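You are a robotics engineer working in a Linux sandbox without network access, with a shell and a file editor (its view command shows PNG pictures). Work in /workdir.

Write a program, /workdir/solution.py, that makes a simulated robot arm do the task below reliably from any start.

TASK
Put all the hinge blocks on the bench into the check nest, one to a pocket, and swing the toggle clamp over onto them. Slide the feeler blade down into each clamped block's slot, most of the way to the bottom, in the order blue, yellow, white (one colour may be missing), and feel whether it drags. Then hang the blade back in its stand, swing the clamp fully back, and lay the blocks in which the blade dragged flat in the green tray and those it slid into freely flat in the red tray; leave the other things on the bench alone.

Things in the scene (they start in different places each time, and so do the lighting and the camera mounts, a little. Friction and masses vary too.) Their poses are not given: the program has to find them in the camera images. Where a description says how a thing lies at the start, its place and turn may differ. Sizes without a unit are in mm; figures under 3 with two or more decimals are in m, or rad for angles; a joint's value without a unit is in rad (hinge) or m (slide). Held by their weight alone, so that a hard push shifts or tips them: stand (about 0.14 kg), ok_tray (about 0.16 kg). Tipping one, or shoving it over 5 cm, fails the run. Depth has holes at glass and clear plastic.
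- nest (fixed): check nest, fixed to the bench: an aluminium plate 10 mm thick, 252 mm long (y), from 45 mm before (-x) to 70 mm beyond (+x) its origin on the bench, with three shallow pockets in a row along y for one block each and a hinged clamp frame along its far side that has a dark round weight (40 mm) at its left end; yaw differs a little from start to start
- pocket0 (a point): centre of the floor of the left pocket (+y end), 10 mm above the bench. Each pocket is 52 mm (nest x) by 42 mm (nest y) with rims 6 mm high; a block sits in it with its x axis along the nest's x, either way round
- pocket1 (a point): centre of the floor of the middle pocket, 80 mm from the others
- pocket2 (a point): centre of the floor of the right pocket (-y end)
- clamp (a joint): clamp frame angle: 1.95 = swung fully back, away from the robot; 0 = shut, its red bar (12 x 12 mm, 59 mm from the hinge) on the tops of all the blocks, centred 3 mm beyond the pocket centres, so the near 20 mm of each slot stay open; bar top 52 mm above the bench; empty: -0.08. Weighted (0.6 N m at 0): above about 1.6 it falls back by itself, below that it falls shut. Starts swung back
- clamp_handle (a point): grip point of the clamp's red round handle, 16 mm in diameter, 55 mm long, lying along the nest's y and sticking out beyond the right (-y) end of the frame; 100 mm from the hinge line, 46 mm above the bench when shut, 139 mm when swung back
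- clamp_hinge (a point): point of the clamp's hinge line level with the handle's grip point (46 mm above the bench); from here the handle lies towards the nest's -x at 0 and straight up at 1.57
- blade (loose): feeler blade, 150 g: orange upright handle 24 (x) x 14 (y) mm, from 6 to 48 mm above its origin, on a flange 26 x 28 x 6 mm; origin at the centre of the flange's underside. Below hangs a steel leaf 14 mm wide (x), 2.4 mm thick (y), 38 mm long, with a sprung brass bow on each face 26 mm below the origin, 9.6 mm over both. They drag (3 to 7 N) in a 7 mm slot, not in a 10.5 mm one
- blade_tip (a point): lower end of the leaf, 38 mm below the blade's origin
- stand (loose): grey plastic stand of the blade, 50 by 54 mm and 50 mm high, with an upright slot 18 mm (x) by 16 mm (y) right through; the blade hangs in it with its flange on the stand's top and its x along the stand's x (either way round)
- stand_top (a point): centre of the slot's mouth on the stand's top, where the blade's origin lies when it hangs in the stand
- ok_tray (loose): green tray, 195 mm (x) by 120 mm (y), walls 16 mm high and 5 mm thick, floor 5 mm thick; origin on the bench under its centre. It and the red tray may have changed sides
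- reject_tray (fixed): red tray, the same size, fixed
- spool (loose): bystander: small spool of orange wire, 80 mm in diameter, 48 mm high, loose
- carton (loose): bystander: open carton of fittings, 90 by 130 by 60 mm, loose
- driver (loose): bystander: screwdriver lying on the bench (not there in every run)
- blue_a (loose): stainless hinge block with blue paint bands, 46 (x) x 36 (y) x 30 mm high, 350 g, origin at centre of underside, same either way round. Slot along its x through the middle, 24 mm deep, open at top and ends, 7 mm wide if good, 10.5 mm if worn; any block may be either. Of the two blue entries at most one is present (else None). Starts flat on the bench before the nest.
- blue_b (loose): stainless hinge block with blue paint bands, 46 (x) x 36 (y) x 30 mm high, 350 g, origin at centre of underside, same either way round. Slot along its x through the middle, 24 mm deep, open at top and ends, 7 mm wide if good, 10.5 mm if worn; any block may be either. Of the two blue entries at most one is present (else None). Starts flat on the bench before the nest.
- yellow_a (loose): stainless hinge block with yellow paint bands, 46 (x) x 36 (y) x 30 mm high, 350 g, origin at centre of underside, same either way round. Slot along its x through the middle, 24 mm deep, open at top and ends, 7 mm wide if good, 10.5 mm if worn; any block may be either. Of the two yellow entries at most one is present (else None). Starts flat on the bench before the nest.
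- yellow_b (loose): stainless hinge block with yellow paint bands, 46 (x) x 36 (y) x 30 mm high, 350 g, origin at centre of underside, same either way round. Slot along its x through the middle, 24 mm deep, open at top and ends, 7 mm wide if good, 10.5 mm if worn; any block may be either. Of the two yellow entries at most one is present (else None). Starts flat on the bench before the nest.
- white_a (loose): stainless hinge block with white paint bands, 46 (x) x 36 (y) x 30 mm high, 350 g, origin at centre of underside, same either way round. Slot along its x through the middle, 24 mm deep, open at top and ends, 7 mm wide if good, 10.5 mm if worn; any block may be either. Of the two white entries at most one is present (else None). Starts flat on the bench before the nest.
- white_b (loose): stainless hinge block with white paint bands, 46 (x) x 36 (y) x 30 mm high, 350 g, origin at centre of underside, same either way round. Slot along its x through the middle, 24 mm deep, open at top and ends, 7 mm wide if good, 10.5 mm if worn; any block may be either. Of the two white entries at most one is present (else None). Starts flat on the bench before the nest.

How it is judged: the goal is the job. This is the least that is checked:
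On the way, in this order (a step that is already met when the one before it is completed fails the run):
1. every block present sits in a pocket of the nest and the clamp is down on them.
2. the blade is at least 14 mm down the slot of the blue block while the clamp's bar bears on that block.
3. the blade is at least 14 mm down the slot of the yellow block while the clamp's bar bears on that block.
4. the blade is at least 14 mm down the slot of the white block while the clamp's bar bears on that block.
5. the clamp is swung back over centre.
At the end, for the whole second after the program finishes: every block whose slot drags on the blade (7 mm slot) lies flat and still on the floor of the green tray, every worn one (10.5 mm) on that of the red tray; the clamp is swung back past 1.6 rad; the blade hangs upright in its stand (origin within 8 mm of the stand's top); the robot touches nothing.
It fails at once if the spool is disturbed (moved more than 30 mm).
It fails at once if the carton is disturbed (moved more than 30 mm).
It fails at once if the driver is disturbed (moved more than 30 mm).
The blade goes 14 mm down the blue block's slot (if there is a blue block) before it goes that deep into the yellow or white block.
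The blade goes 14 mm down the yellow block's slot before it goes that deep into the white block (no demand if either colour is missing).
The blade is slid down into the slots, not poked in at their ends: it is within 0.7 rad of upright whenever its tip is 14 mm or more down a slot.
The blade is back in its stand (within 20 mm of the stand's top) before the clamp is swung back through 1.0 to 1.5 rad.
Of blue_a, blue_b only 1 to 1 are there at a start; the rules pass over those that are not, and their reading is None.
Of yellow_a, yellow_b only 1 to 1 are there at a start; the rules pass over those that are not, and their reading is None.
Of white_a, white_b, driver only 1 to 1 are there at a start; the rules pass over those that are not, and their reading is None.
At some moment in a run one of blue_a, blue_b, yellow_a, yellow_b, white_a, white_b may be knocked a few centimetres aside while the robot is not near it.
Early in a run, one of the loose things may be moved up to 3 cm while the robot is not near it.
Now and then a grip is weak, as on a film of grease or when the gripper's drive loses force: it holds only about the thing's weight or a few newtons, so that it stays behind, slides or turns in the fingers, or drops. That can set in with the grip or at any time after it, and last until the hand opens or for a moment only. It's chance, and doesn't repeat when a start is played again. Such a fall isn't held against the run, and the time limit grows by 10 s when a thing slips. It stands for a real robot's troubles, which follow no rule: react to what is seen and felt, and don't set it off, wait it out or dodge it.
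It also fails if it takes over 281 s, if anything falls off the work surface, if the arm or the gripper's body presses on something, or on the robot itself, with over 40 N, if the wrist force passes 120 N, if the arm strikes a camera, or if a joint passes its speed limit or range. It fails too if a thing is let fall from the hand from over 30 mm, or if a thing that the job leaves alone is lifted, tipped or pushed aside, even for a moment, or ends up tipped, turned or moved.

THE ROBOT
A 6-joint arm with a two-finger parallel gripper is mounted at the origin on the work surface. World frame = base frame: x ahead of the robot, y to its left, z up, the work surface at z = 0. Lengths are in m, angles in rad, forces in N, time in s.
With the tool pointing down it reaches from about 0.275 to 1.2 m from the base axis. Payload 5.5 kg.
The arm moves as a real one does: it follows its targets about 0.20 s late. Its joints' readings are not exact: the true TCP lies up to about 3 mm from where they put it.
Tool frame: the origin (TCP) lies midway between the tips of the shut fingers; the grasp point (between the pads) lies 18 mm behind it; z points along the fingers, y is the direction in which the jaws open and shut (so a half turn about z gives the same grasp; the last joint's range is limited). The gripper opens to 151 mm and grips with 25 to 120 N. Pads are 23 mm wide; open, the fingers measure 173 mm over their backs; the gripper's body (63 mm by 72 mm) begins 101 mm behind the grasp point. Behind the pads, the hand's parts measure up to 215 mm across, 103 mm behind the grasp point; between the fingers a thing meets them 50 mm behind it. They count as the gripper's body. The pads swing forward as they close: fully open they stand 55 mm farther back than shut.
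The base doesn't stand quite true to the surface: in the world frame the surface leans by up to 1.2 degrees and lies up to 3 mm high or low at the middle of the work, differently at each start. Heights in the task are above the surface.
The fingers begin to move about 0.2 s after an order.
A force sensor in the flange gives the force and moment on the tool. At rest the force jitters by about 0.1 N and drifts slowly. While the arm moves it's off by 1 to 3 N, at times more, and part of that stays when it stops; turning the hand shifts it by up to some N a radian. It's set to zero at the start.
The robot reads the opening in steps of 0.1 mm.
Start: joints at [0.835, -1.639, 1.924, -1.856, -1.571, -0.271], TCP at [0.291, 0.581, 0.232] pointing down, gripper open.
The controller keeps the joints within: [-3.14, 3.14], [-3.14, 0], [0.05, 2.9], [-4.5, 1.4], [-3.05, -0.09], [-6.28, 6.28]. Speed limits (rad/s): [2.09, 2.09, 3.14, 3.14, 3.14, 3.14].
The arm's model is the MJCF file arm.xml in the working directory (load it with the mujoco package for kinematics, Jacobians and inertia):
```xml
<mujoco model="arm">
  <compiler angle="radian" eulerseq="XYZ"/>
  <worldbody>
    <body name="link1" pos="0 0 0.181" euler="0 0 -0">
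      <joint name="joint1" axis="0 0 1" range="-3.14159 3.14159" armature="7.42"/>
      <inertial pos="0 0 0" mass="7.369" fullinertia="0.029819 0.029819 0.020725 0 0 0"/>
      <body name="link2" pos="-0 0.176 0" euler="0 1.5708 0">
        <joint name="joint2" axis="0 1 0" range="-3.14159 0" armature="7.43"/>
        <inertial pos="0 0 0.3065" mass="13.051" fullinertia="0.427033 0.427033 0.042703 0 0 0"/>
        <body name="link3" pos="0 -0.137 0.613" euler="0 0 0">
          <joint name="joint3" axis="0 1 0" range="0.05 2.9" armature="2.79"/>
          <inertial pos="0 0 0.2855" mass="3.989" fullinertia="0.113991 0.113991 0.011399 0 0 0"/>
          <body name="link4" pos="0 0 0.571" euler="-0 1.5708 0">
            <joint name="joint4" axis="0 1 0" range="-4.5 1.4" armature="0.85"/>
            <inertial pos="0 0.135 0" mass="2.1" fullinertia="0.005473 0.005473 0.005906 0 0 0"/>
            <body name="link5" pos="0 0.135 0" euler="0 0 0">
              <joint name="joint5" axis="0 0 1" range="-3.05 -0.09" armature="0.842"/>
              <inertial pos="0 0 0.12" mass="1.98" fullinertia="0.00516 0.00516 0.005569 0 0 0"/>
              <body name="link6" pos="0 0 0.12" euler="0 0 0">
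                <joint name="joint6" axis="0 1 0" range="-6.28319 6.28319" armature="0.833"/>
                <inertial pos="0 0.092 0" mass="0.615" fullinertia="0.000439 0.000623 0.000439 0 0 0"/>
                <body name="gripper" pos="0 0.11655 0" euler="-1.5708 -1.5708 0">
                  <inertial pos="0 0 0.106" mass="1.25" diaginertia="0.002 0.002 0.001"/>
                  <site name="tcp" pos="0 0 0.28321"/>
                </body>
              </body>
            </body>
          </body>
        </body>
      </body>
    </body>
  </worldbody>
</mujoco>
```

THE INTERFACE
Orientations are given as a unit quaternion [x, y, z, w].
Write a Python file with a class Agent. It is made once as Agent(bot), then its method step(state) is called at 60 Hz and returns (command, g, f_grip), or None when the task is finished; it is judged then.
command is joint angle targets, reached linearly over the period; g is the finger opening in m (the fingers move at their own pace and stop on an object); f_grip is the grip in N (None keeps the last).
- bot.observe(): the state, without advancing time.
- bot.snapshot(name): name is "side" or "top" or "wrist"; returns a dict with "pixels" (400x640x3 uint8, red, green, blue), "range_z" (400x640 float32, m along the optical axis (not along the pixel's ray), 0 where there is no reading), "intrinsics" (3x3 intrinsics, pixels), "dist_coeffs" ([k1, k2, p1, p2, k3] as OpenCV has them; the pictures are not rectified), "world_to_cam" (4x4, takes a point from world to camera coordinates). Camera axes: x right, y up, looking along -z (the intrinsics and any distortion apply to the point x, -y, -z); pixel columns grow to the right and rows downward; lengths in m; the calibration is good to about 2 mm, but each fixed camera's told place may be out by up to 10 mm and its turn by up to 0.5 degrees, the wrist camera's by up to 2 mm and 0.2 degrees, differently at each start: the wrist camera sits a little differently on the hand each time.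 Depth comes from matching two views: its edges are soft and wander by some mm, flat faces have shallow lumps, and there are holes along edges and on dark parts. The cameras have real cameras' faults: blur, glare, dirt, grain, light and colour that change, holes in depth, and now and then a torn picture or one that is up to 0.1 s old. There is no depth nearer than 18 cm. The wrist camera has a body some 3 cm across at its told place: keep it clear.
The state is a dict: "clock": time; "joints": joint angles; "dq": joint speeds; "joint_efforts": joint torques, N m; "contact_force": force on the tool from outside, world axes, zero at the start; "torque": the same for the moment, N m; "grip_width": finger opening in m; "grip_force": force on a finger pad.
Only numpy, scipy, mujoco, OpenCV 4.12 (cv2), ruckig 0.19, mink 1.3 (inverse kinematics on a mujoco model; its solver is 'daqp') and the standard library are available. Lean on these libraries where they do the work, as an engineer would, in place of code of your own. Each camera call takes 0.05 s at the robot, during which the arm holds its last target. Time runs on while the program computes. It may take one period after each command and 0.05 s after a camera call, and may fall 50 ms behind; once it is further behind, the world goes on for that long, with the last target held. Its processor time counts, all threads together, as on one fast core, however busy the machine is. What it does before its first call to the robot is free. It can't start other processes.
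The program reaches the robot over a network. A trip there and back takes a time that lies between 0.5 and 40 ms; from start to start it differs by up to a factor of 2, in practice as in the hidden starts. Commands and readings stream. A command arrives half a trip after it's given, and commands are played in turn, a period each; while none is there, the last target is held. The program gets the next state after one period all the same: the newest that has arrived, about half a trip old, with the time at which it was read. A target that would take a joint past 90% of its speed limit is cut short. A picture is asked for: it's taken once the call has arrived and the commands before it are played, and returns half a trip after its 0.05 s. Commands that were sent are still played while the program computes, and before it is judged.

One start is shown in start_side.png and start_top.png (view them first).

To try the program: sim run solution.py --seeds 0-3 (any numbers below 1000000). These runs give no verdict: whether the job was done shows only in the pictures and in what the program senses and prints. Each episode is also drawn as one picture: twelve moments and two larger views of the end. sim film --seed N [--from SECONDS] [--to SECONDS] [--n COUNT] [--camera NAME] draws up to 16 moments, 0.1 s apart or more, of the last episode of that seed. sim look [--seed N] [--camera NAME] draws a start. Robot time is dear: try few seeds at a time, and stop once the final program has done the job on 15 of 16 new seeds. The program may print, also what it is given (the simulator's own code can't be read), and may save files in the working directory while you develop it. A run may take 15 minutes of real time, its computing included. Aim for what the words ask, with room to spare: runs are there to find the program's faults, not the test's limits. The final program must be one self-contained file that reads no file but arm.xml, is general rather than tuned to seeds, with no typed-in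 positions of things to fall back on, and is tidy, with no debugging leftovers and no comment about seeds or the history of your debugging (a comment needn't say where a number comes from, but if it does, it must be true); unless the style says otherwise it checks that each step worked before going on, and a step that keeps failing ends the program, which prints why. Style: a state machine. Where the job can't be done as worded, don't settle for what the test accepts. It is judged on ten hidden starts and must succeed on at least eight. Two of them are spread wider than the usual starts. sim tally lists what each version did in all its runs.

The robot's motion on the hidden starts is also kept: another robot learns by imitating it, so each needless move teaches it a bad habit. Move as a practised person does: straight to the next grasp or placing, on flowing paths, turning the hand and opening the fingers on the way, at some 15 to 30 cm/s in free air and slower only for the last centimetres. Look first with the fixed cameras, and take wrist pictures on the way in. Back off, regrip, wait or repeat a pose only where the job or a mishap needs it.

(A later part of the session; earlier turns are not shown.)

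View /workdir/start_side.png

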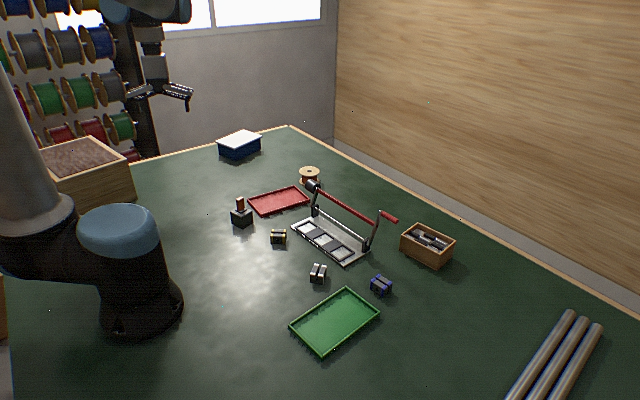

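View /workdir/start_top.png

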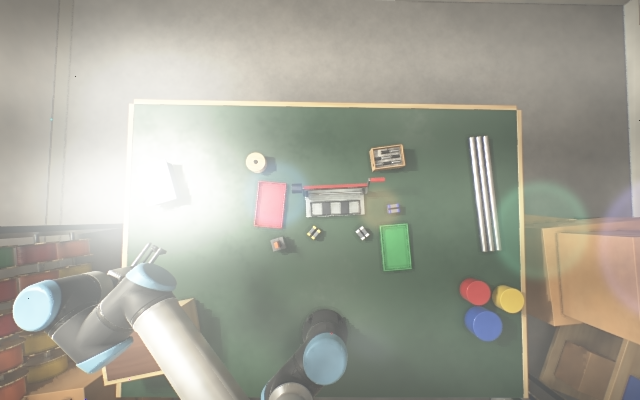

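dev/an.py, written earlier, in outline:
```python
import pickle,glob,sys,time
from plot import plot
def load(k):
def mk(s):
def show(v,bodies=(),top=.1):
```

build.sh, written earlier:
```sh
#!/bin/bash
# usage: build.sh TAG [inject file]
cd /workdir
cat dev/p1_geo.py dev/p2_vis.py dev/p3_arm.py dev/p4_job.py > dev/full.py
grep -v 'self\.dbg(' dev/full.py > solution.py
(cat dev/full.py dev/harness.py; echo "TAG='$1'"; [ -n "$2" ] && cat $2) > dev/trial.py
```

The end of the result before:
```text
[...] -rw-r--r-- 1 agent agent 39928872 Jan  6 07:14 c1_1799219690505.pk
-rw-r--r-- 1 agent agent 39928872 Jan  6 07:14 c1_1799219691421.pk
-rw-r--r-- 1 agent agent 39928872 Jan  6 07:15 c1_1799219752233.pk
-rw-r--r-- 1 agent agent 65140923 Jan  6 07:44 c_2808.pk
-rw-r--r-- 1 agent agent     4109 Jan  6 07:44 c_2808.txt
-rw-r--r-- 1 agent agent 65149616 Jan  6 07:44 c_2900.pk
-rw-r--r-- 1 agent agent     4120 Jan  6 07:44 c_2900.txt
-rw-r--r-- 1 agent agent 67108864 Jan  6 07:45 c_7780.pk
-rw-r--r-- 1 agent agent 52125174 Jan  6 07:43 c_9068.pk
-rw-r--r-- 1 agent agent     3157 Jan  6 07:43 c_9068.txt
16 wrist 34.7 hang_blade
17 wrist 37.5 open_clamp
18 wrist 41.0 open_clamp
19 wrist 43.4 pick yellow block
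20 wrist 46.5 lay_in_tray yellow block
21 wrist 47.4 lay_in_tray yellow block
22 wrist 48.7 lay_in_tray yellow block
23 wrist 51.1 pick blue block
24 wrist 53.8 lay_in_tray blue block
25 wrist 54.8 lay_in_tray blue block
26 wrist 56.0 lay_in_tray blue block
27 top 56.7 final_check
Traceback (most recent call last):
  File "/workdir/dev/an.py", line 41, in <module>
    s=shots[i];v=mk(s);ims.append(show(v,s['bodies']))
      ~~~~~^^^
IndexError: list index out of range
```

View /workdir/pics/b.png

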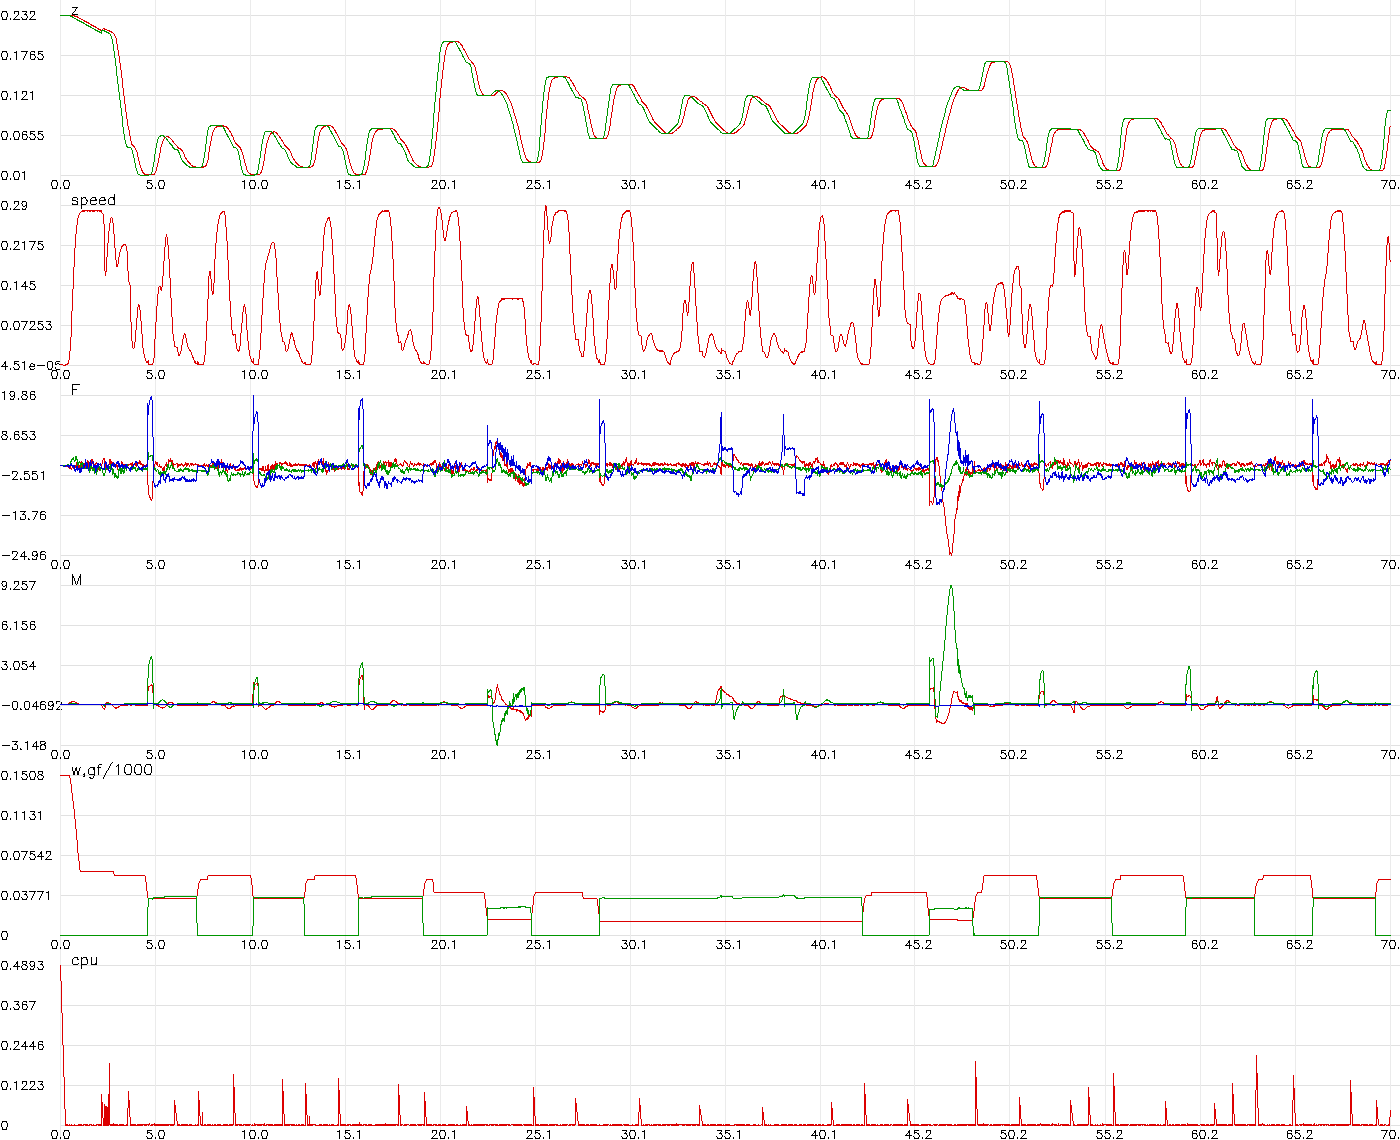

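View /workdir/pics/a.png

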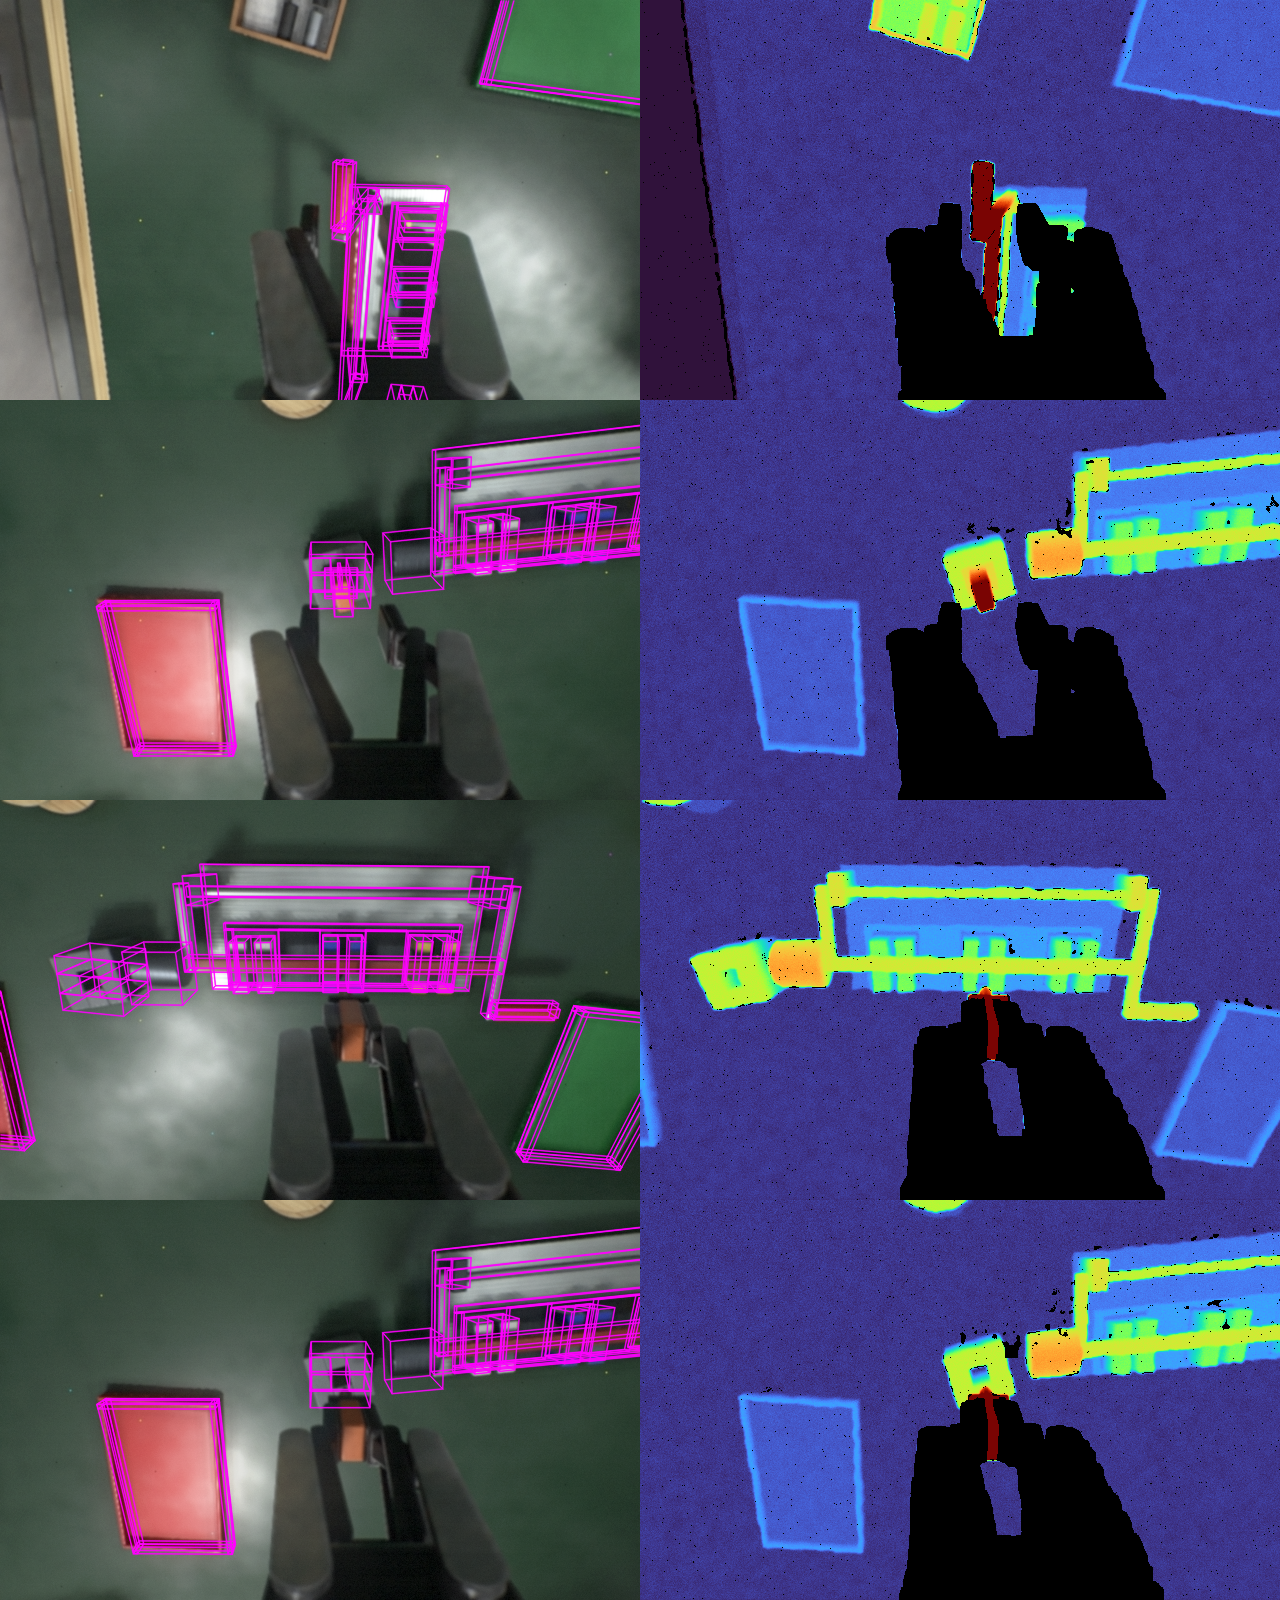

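```bash
cd /workdir; rm data/c_7780.pk; cat > dev/inj1.py <<'E'
def inject(s,st,r):
    m=s.mem; t=st['clock']
    if 'plan' not in m:
        if len(s.bot.shots)<2: return r
        g=np.random.default_rng(int(abs(s.bot.shots[1]['world_to_cam'][0][3])*1e6)+SALT)
        m['plan']=PLAN(g); m['seen']=Counter(); m['title']=''; m['until']=0; print(m['plan'])
    w=s.title.split(' ')[0]
    if s.title!=m['title']: m['title']=s.title; m['seen'][w]+=1; m['t0']=t
    for p in list(m['plan']):
        if w==p[0] and m['seen'][w]==p[1]:
            if 'clamp' in w and s.arm.width>0.018: m['t0']=t
            if t-m['t0']>p[2] and (s.held or 'clamp' in w):
                m['plan'].remove(p); m['until']=t+p[3]; m['w']=s.arm.width; s.lines.append('%6.1f INJECT %s z=%.0f'%(t,p,s.arm.actual[2]*1e3))
    if t<m['until']: return r[0],m['w']+0.004,r[2]
    return r
SALT=0
def PLAN(g): return [('seat',int(g.integers(1,3)),g.uniform(.5,1.3),.3),('shut_clamp',1,g.uniform(.2,1.5),.3),('gauge',int(g.integers(1,3)),g.uniform(.4,2.5),.3),('lay_in_tray',1,g.uniform(.5,2),.3)]
E
export OPENBLAS_NUM_THREADS=1;python dev/an.py c_9068 s 20 21 22; dev/build.sh d dev/inj1.py; sim run dev/trial.py --seeds 0,5,6,7 | grep -v '^ *[0-9.]* s '; tail -n 200 data/d_*.txt | grep -v 'plane\|lower'
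```

View /workdir/pics/a.png

```text
seed 0: ran (89.69 s, 0.28 s of it while the program computed)
  peaks (forces smoothed over 0.04 s; joint_speed as a share of its limit): {'wrist_N': 42.55, 'joint_speed': 0.7}
  printed:
    [('seat', 1, 1.281105684858861, 0.3), ('shut_clamp', 1, 0.9797616215736313, 0.3), ('gauge', 1, 2.2993045790236715, 0.3), ('lay_in_tray', 1, 1.0774863660339187, 0.3)]
    log d_7780
seed 5: ran (94.12 s, 0.44 s of it while the program computed)
  peaks (forces smoothed over 0.04 s; joint_speed as a share of its limit): {'wrist_N': 52.34, 'joint_speed': 0.62}
  printed:
    [('seat', 2, 0.9826609266217081, 0.3), ('shut_clamp', 1, 0.7919563892151249, 0.3), ('gauge', 2, 1.3071829410792475, 0.3), ('lay_in_tray', 1, 1.7917001810248914, 0.3)]
    log d_4590
seed 6: ran (15.09 s, 0.11 s of it while the program computed)
  peaks (forces smoothed over 0.04 s; joint_speed as a share of its limit): {'wrist_N': 79.73, 'joint_speed': 0.64}
  printed:
    [('seat', 2, 0.6728774579909066, 0.3), ('shut_clamp', 1, 0.9918197615379432, 0.3), ('gauge', 1, 0.6472969267027607, 0.3), ('lay_in_tray', 1, 0.5890832772872034, 0.3)]
    log d_9957
seed 7: ran (63.78 s, 0.22 s of it while the program computed)
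  peaks (forces smoothed over 0.04 s; joint_speed as a share of its limit): {'wrist_N': 28.7, 'joint_speed': 0.67}
  printed:
    [('seat', 2, 1.0971212024220118, 0.3), ('shut_clamp', 1, 1.3108631422766215, 0.3), ('gauge', 2, 2.438826766731272, 0.3), ('lay_in_tray', 1, 1.4010404501872546, 0.3)]
    log d_8879
seed 0 drawn, picture: /workdir/pics/film_21_0.png
seed 5 drawn, picture: /workdir/pics/film_21_5.png
seed 6 drawn, picture: /workdir/pics/film_21_6.png
seed 7 drawn, picture: /workdir/pics/film_21_7.png
4 run
==> data/d_4590.txt <==
   0.0 survey
   0.2 approach
   2.0 pick blue block
   4.2 seat blue block
       held 0.78 0.06 [-0.03 -0.    9.59] [ 0. -0. 10.] 0.04
   6.9 pick unseen block
  10.3 seat white block
  11.3 INJECT ('seat', 2, 0.9826609266217081, 0.3) z=73
  11.9 setback: the white block slipped out of the fingers
  12.2 pick white block
  14.2 seat white block
       held 0.80 0.38 [ 0.86 -0.    9.63] [ 0.  0. 10.] 0.01
  16.6 pick unseen block
  20.9 seat yellow block
       held 0.76 -0.01 [ 0.72 -0.    9.43] [ 0.  0. 10.] 0.04
  24.4 shut_clamp
       handle 1.95 0.62 [ 0.5   3.23 -1.71]
  28.1 INJECT ('shut_clamp', 1, 0.7919563892151249, 0.3) z=127
       handle 0.00 0.73 [-0.7   1.47 -1.07]
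  29.8 take_blade
       blade 0.78 [ 0.29 -0.27 50.  ] -0.01
  33.1 gauge blue block
       held 0.72 0.99 [-0.88  0.   12.05] [ 0.  0. 10.] 0.01
       seated 0.83 [-1.45  0.69  0.  ] 0.01
       seated 0.74 [0.61 0.05 0.  ] -0.00
       seated 0.79 [-0.55  0.69  0.  ] 0.01
  36.9 blue block: drag 5.3 N, for the green tray
  36.9 gauge yellow block
  38.2 INJECT ('gauge', 2, 1.3071829410792475, 0.3) z=127
       held 0.69 -0.41 [-0.04  0.   10.67] [ 0.  0. 10.] 0.02
       seated 0.79 [ 2.34 -0.99  0.  ] -0.00
  39.4 setback: the leaf was stopped -3 mm down the slot
  39.4 gauge yellow block
       held 0.80 -0.48 [-2.23  0.   38.93] [ 0.  0. 10.] 0.05
  39.4 setback: the blade has turned in the fingers
  39.6 hang_blade
       held 0.70 0.03 [ 0.14 -0.   45.82] [-2.23  0.   38.93] 0.09
       stand 0.75 [0.5  0.19 0.  ] -0.02
       blade 0.79 [ 0.62  0.24 50.  ] 0.02
  43.3 take_blade
       blade 0.77 [ 0.53  0.35 50.  ] 0.03
  45.0 gauge yellow block
       held 0.64 -0.61 [-0.41  0.   11.54] [-0.  0. 10.] 0.03
       seated 0.79 [-0.02 -0.11  0.  ] 0.00
  49.0 yellow block: drag 5.5 N, for the green tray
  49.0 gauge white block
       held 0.65 -0.44 [ 0.05  0.   10.48] [-0.  0. 10.] 0.02
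       seated 0.82 [ 1.08 -0.86 -0.  ] -0.01
  52.2 white block: drag 5.3 N, for the green tray
  52.2 hang_blade
       held 0.66 0.40 [-0.28  0.   10.  ] [-0.  0. 10.] 0.03
       stand 0.83 [ 0.31 -0.15 -0.  ] -0.02
       blade 0.70 [ 0.09  0.05 50.  ] 0.04
  55.6 open_clamp
       handle 0.00 0.80 [-0.38 -2.38  0.02]
       handle 1.95 0.57 [-0.6   0.85 -3.03]
  61.3 pick yellow block
  64.7 lay_in_tray yellow block
  66.5 INJECT ('lay_in_tray', 1, 1.7917001810248914, 0.3) z=133
       tray 0.85 [9.38 1.86 0.  ] -0.08
  67.1 setback: the yellow block slipped out of the fingers
  67.3 pick yellow block
  69.7 lay_in_tray yellow block
       held 0.74 -0.11 [-1.24 -0.   10.32] [ 0.  0. 10.] 0.05
       tray 0.85 [ 1.23 -0.3   0.  ] -0.01
  72.2 pick white block
  76.6 lay_in_tray white block
  77.0 setback: the white block slipped out of the fingers
  77.3 pick white block
  78.9 lay_in_tray white block
       held 0.76 -0.14 [0.05 0.   9.64] [ 0.  0. 10.] 0.02
       tray 0.83 [-0.06 -0.87 -0.  ] 0.00
  83.2 pick blue block
  87.5 lay_in_tray blue block
       held 0.75 -0.07 [-0.24 -0.    9.39] [-0.  0. 10.] 0.07
       tray 0.83 [ 0.01 -0.63  0.  ] -0.00
  91.8 final_check
  92.5 finished: yellow block in the green tray, blue block in the green tray, white block in the green tray
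==> data/d_7780.txt <==
   0.0 survey
   0.3 approach
   2.2 pick white block
   4.3 seat white block
   5.6 INJECT ('seat', 1, 1.281105684858861, 0.3) z=92
       held 0.81 0.40 [-0.38  0.   42.7 ] [-0. -0. 10.] 0.02
   6.3 setback: the white block slipped out of the fingers
   6.6 pick white block
   6.8 pick blue block
   9.2 seat blue block
       held 0.76 0.06 [0.4  0.   8.79] [ 0.  0. 10.] 0.06
  12.0 pick yellow block
  14.6 seat yellow block
       held 0.75 0.06 [-0.25 -0.    9.08] [-0.  0. 10.] 0.08
  17.8 shut_clamp
       handle 1.95 0.58 [ 1.4  -0.05 -2.33]
  21.8 INJECT ('shut_clamp', 1, 0.9797616215736313, 0.3) z=123
       handle 0.00 0.77 [ 0.9  -0.63 -0.51]
  23.3 take_blade
       blade 0.79 [ 0.24 -0.22 50.  ] -0.08
  27.6 gauge blue block
       held 0.63 -0.28 [0.04 0.   9.25] [ 0. -0. 10.] 0.01
       seated 0.84 [ 0.1 -0.1  0. ] 0.01
       seated 0.82 [-0.32  0.29  0.  ] -0.01
       seated 0.81 [ 1.04 -0.46  0.  ] 0.01
  29.9 INJECT ('gauge', 1, 2.2993045790236715, 0.3) z=113
  31.6 setback: the leaf was stopped 13 mm down the slot
  31.6 gauge blue block
       held 0.80 -0.64 [-1.72  0.   21.91] [ 0. -0. 10.] 0.02
       seated 0.75 [-0.05  0.2   0.  ] -0.00
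       seated 0.82 [-0.13 -0.04  0.  ] 0.02
       seated 0.83 [ 0.35 -0.11  0.  ] -0.01
  33.4 blue block: drag 4.5 N, for the green tray
  33.4 gauge yellow block
       held 0.58 -0.46 [-1.18  0.   20.35] [-1.72  0.   21.91] 0.02
       seated 0.80 [ 0.71 -0.3   0.  ] -0.01
  36.8 yellow block: drag 4.6 N, for the green tray
  36.8 gauge white block
       held 0.56 -0.43 [-1.11  0.   20.31] [-1.72  0.   21.91] 0.01
       seated 0.71 [-0.49  0.48  0.  ] -0.00
  40.2 white block: drag 0.4 N, for the red tray
  40.2 hang_blade
       held 0.56 -0.50 [-1.04  0.   20.34] [-1.72  0.   21.91] 0.00
       stand 0.81 [-0.41 -0.29  0.  ] -0.03
       blade 0.77 [ 0.43 -0.24 50.  ] 0.01
  44.1 open_clamp
       handle 0.00 0.76 [ 0.95 -0.79 -0.66]
       handle 1.95 0.62 [ 1.4   0.02 -2.06]
  50.3 pick yellow block
  53.8 lay_in_tray yellow block
  54.9 INJECT ('lay_in_tray', 1, 1.0774863660339187, 0.3) z=74
  55.5 setback: the yellow block slipped out of the fingers
  55.8 pick yellow block
  56.8 setback: the yellow block is not where it was
  57.1 search yellow block
  58.0 pick white block
  61.0 lay_in_tray white block
       tray 0.65 [ 5.13 -5.33  0.  ] -0.07
       held 0.80 0.38 [ 0.5   0.   10.63] [ 0.  0. 10.] 0.01
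       tray 0.85 [ 0.73  4.62 -0.  ] 0.02
  65.2 pick blue block
  68.9 lay_in_tray blue block
       tray 0.86 [0.02 4.97 0.  ] 0.04
       held 0.78 -0.18 [0.13 0.   9.37] [ 0.  0. 10.] 0.04
       tray 0.86 [-2.14  0.56  0.  ] 0.00
  72.4 pick yellow block
  77.4 set_upright yellow block
  81.3 pick yellow block
  84.5 lay_in_tray yellow block
       held 0.76 -0.05 [ 0.09 -0.    9.28] [ 0.  0. 10.] 0.04
       tray 0.86 [-0.03 -0.54  0.  ] -0.00
  87.5 final_check
  88.2 finished: blue block in the green tray, yellow block in the green tray, white block in the red tray
==> data/d_8879.txt <==
   0.0 survey
   0.3 approach
       blade 0.73 [ 0.45  0.25 50.  ] 0.04
   2.3 pick yellow block
   4.6 seat yellow block
       held 0.73 -0.58 [0.83 0.   9.64] [ 0.  0. 10.] 0.01
   7.5 pick unseen block
  10.9 seat blue block
  11.4 setback: the blue block slipped out of the fingers
  11.6 pick blue block
  13.7 seat blue block
       held 0.71 -0.29 [0.61 0.   8.62] [ 0.  0. 10.] 0.04
  16.7 shut_clamp
       handle 1.95 0.44 [ 0.95 -0.66 -3.88]
       handle 0.00 -7.95 [-11.25   3.64 -23.15]
  18.6 setback: the handle of the clamp is not to be seen
  19.0 shut_clamp
       handle 1.95 0.62 [ 1.07  0.47 -1.9 ]
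       handle 0.00 0.79 [0.29 1.21 0.21]
  22.5 take_blade
       blade 0.74 [ 0.25  0.13 50.  ] -0.00
  26.2 gauge blue block
       held 0.71 -0.30 [ 0.1   0.   10.57] [-0.  0. 10.] 0.01
       seated 0.79 [ 1.26 -0.35  0.  ] -0.02
       seated 0.79 [ 0.31 -0.19  0.  ] -0.01
  30.3 blue block: drag 5.1 N, for the green tray
  30.3 gauge yellow block
       held 0.72 -1.03 [ 0.36  0.   10.34] [-0.  0. 10.] 0.02
       seated 0.76 [-1.13  0.17  0.  ] 0.02
  32.7 INJECT ('gauge', 2, 2.438826766731272, 0.3) z=74
  33.5 yellow block: drag 3.0 N, for the green tray
  33.5 hang_blade
       held 0.74 -0.57 [-0.12  0.   10.59] [-0.  0. 10.] 0.03
       stand 0.77 [-0.4   0.17  0.  ] -0.01
       blade 0.77 [ 0.45  0.01 50.  ] 0.03
  37.0 open_clamp
       handle 0.00 0.76 [ 0.48 -0.13 -0.98]
       handle 1.95 0.62 [ 0.97  0.41 -2.14]
  43.1 pick blue block
  46.5 lay_in_tray blue block
  48.0 INJECT ('lay_in_tray', 1, 1.4010404501872546, 0.3) z=91
       tray 0.64 [4.18 0.37 0.  ] 0.00
  48.6 setback: the blue block slipped out of the fingers
  48.9 pick blue block
  51.3 lay_in_tray blue block
       held 0.71 -0.26 [-0.22  0.   10.13] [ 0.  0. 10.] 0.05
       tray 0.85 [ 0.77  4.84 -0.  ] -0.00
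  53.9 pick yellow block
  57.7 lay_in_tray yellow block
       held 0.73 0.00 [0.35 0.   9.35] [-0. -0. 10.] 0.02
       tray 0.84 [ 0.15 -0.09  0.  ] -0.00
  61.6 final_check
  62.3 finished: yellow block in the green tray, blue block in the green tray
==> data/d_9957.txt <==
   0.0 survey
   0.3 approach
       blade 0.68 [ 0.31  0.18 50.  ] 0.00
   2.7 pick yellow block
   5.2 seat yellow block
       held 0.74 -0.10 [0.5  0.   8.73] [ 0.  0. 10.] 0.04
   7.7 setback: the block met something 4 mm above the pocket floor
   7.7 seat yellow block
       held 0.79 0.19 [ 0.28  0.   12.22] [ 0.  0. 10.] 0.02
   8.9 setback: the block met something 4 mm above the pocket floor
   8.9 seat yellow block
       held 0.76 0.14 [ 0.35  0.   11.78] [ 0.  0. 10.] 0.03
  10.1 setback: the block met something 4 mm above the pocket floor
  10.1 seat yellow block
       held 0.78 0.09 [ 0.29  0.   12.07] [ 0.  0. 10.] 0.04
  11.3 setback: the block met something 4 mm above the pocket floor
  11.3 seat yellow block
       held 0.77 -0.01 [ 0.5   0.   11.96] [ 0.  0. 10.] 0.03
  12.5 setback: the block met something 4 mm above the pocket floor
  12.5 seat yellow block
       held 0.77 0.00 [ 0.74  0.   11.97] [ 0.  0. 10.] 0.01
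  13.7 setback: the block met something 4 mm above the pocket floor
  13.7 giving up: seat yellow block keeps failing: the block met something 4 mm above the pocket floor
```

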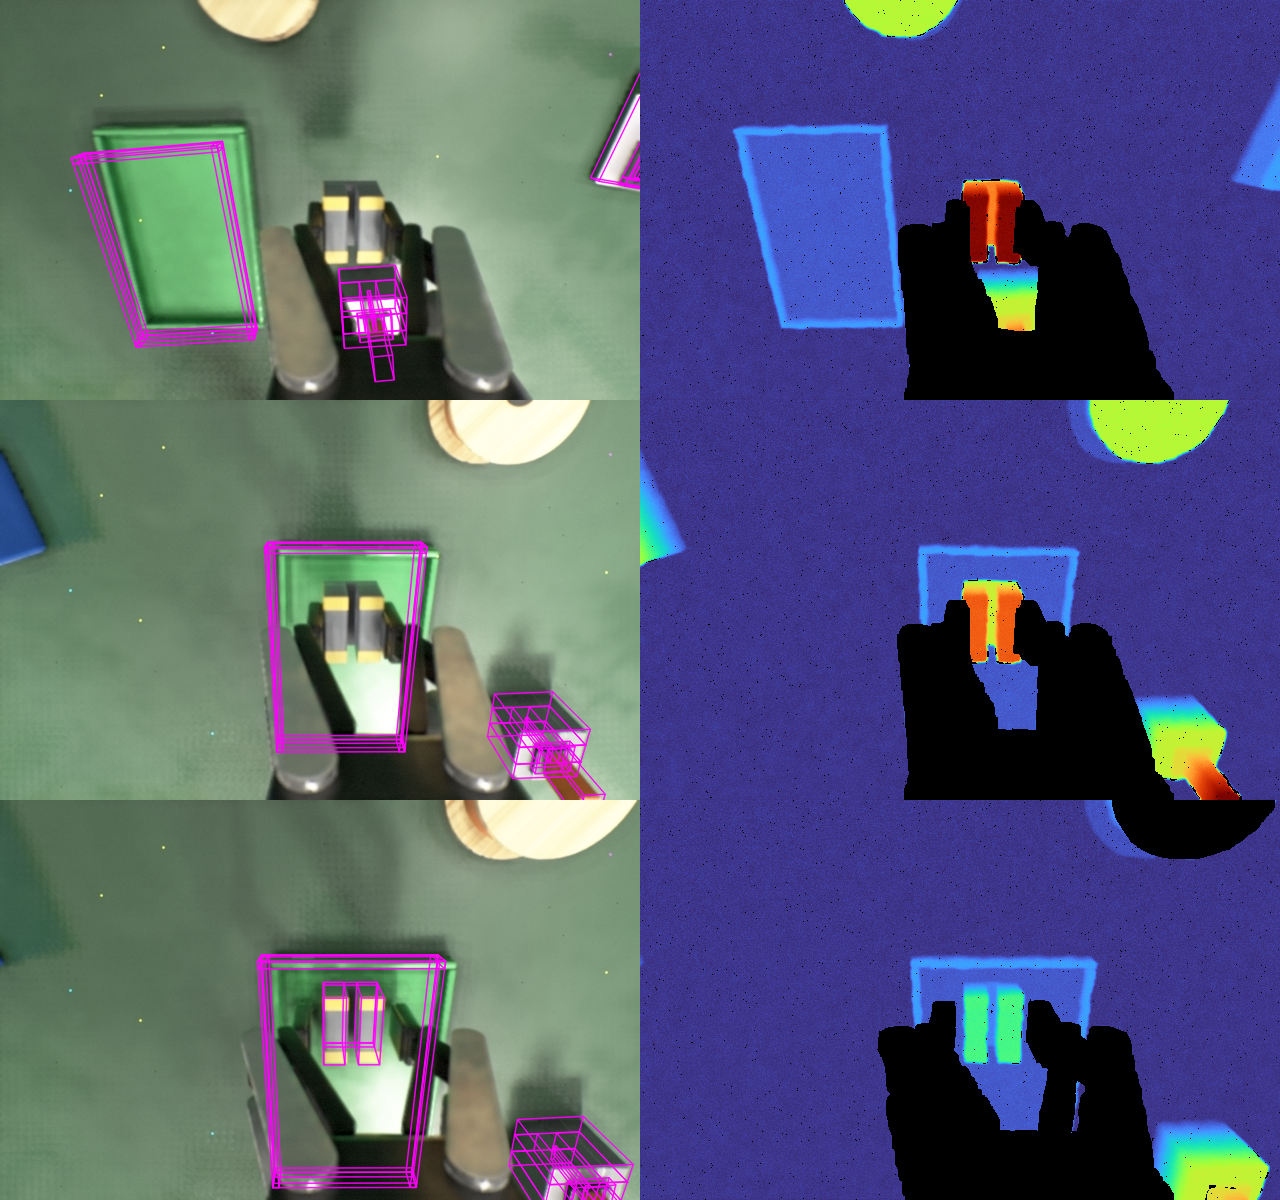

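```bash
cd /workdir; export OPENBLAS_NUM_THREADS=1; head -20 data/d_9957.txt; python dev/an.py d_9957 s 3 4 5 6; cp pics/a.png pics/c.png; python dev/an.py d_9957 c 3 10;  cat > dev/t4.py <<'E'
from an import *
ims=[]
sh=load('c_9068')[0];s=sh[20];v=mk(s);B=[(Shape(*b),T) for b,T in s['bodies']]
T=[T for b,T in s['bodies'] if b==TRAY.boxes][0]
scen=[b for b in B if b[1] is not T]
grid=local_grid(v,T[:3,3],.18,.004);grid.erase(scen,.004)
T1,sc=grid.match(TRAY,grid.between(.0025,.02),yaw_of(T)+np.linspace(-.3,.3,9),.06);print(sc)
p=Patch(v,TRAY,T1,scen,stride=2);T2=p.fit(T1,FLAT,(4,3,1.5));print(p.quality(T2),(inv(T1)@T2)[:3,3]*1e3,yaw_of(T1),yaw_of(T2));T3=p.fit(T2);print(p.quality(T3),(inv(T1)@T3)[:3,3]*1e3)
ims.append(show(v,[(TRAY,T2)],.03))
for k in ('d_4590','d_8879'):
    s=load(k)[0][3];ims.append(show(mk(s),s['bodies']))
cv2.imwrite('pics/a.png',np.vstack(ims))
E
python dev/t4.py
```

View /workdir/pics/c.png

View /workdir/pics/b.png

View /workdir/pics/a.png

```text
   0.0 survey
   0.3 approach
       plane [-13.83   5.75  12.02] 6.70 [ 2.24 -6.65 -0.34]
       blade 0.68 [ 0.31  0.18 50.  ] 0.00
   2.7 pick yellow block
       plane [-0.67 -2.6  -0.  ] -0.20 [-0.15  0.04 -4.4 ]
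   5.2 seat yellow block
       plane [ 0.77 -0.07 -0.89] -0.42 [ 0.33  0.01 -1.19]
       held 0.74 -0.10 [0.5  0.   8.73] [ 0.  0. 10.] 0.04
       lower 3.44 3.94
   7.7 setback: the block met something 4 mm above the pocket floor
   7.7 seat yellow block
       plane [ 0.92 -0.11 -0.7 ] -0.14 [ 0.02 -0.03  1.62]
       held 0.79 0.19 [ 0.28  0.   12.22] [ 0.  0. 10.] 0.02
       lower 3.46 3.96
   8.9 setback: the block met something 4 mm above the pocket floor
   8.9 seat yellow block
       plane [ 0.99 -0.07 -0.61] -0.00 [ 0.03 -0.03  1.61]
       held 0.76 0.14 [ 0.35  0.   11.78] [ 0.  0. 10.] 0.03
       lower 3.46 3.96
0.7296662682289663
0.5759991 [ 0.83 -2.74  0.  ] 0.08207963267948942 0.10630389406027921
0.66145754 [ 0.98 -6.88  0.  ]
```

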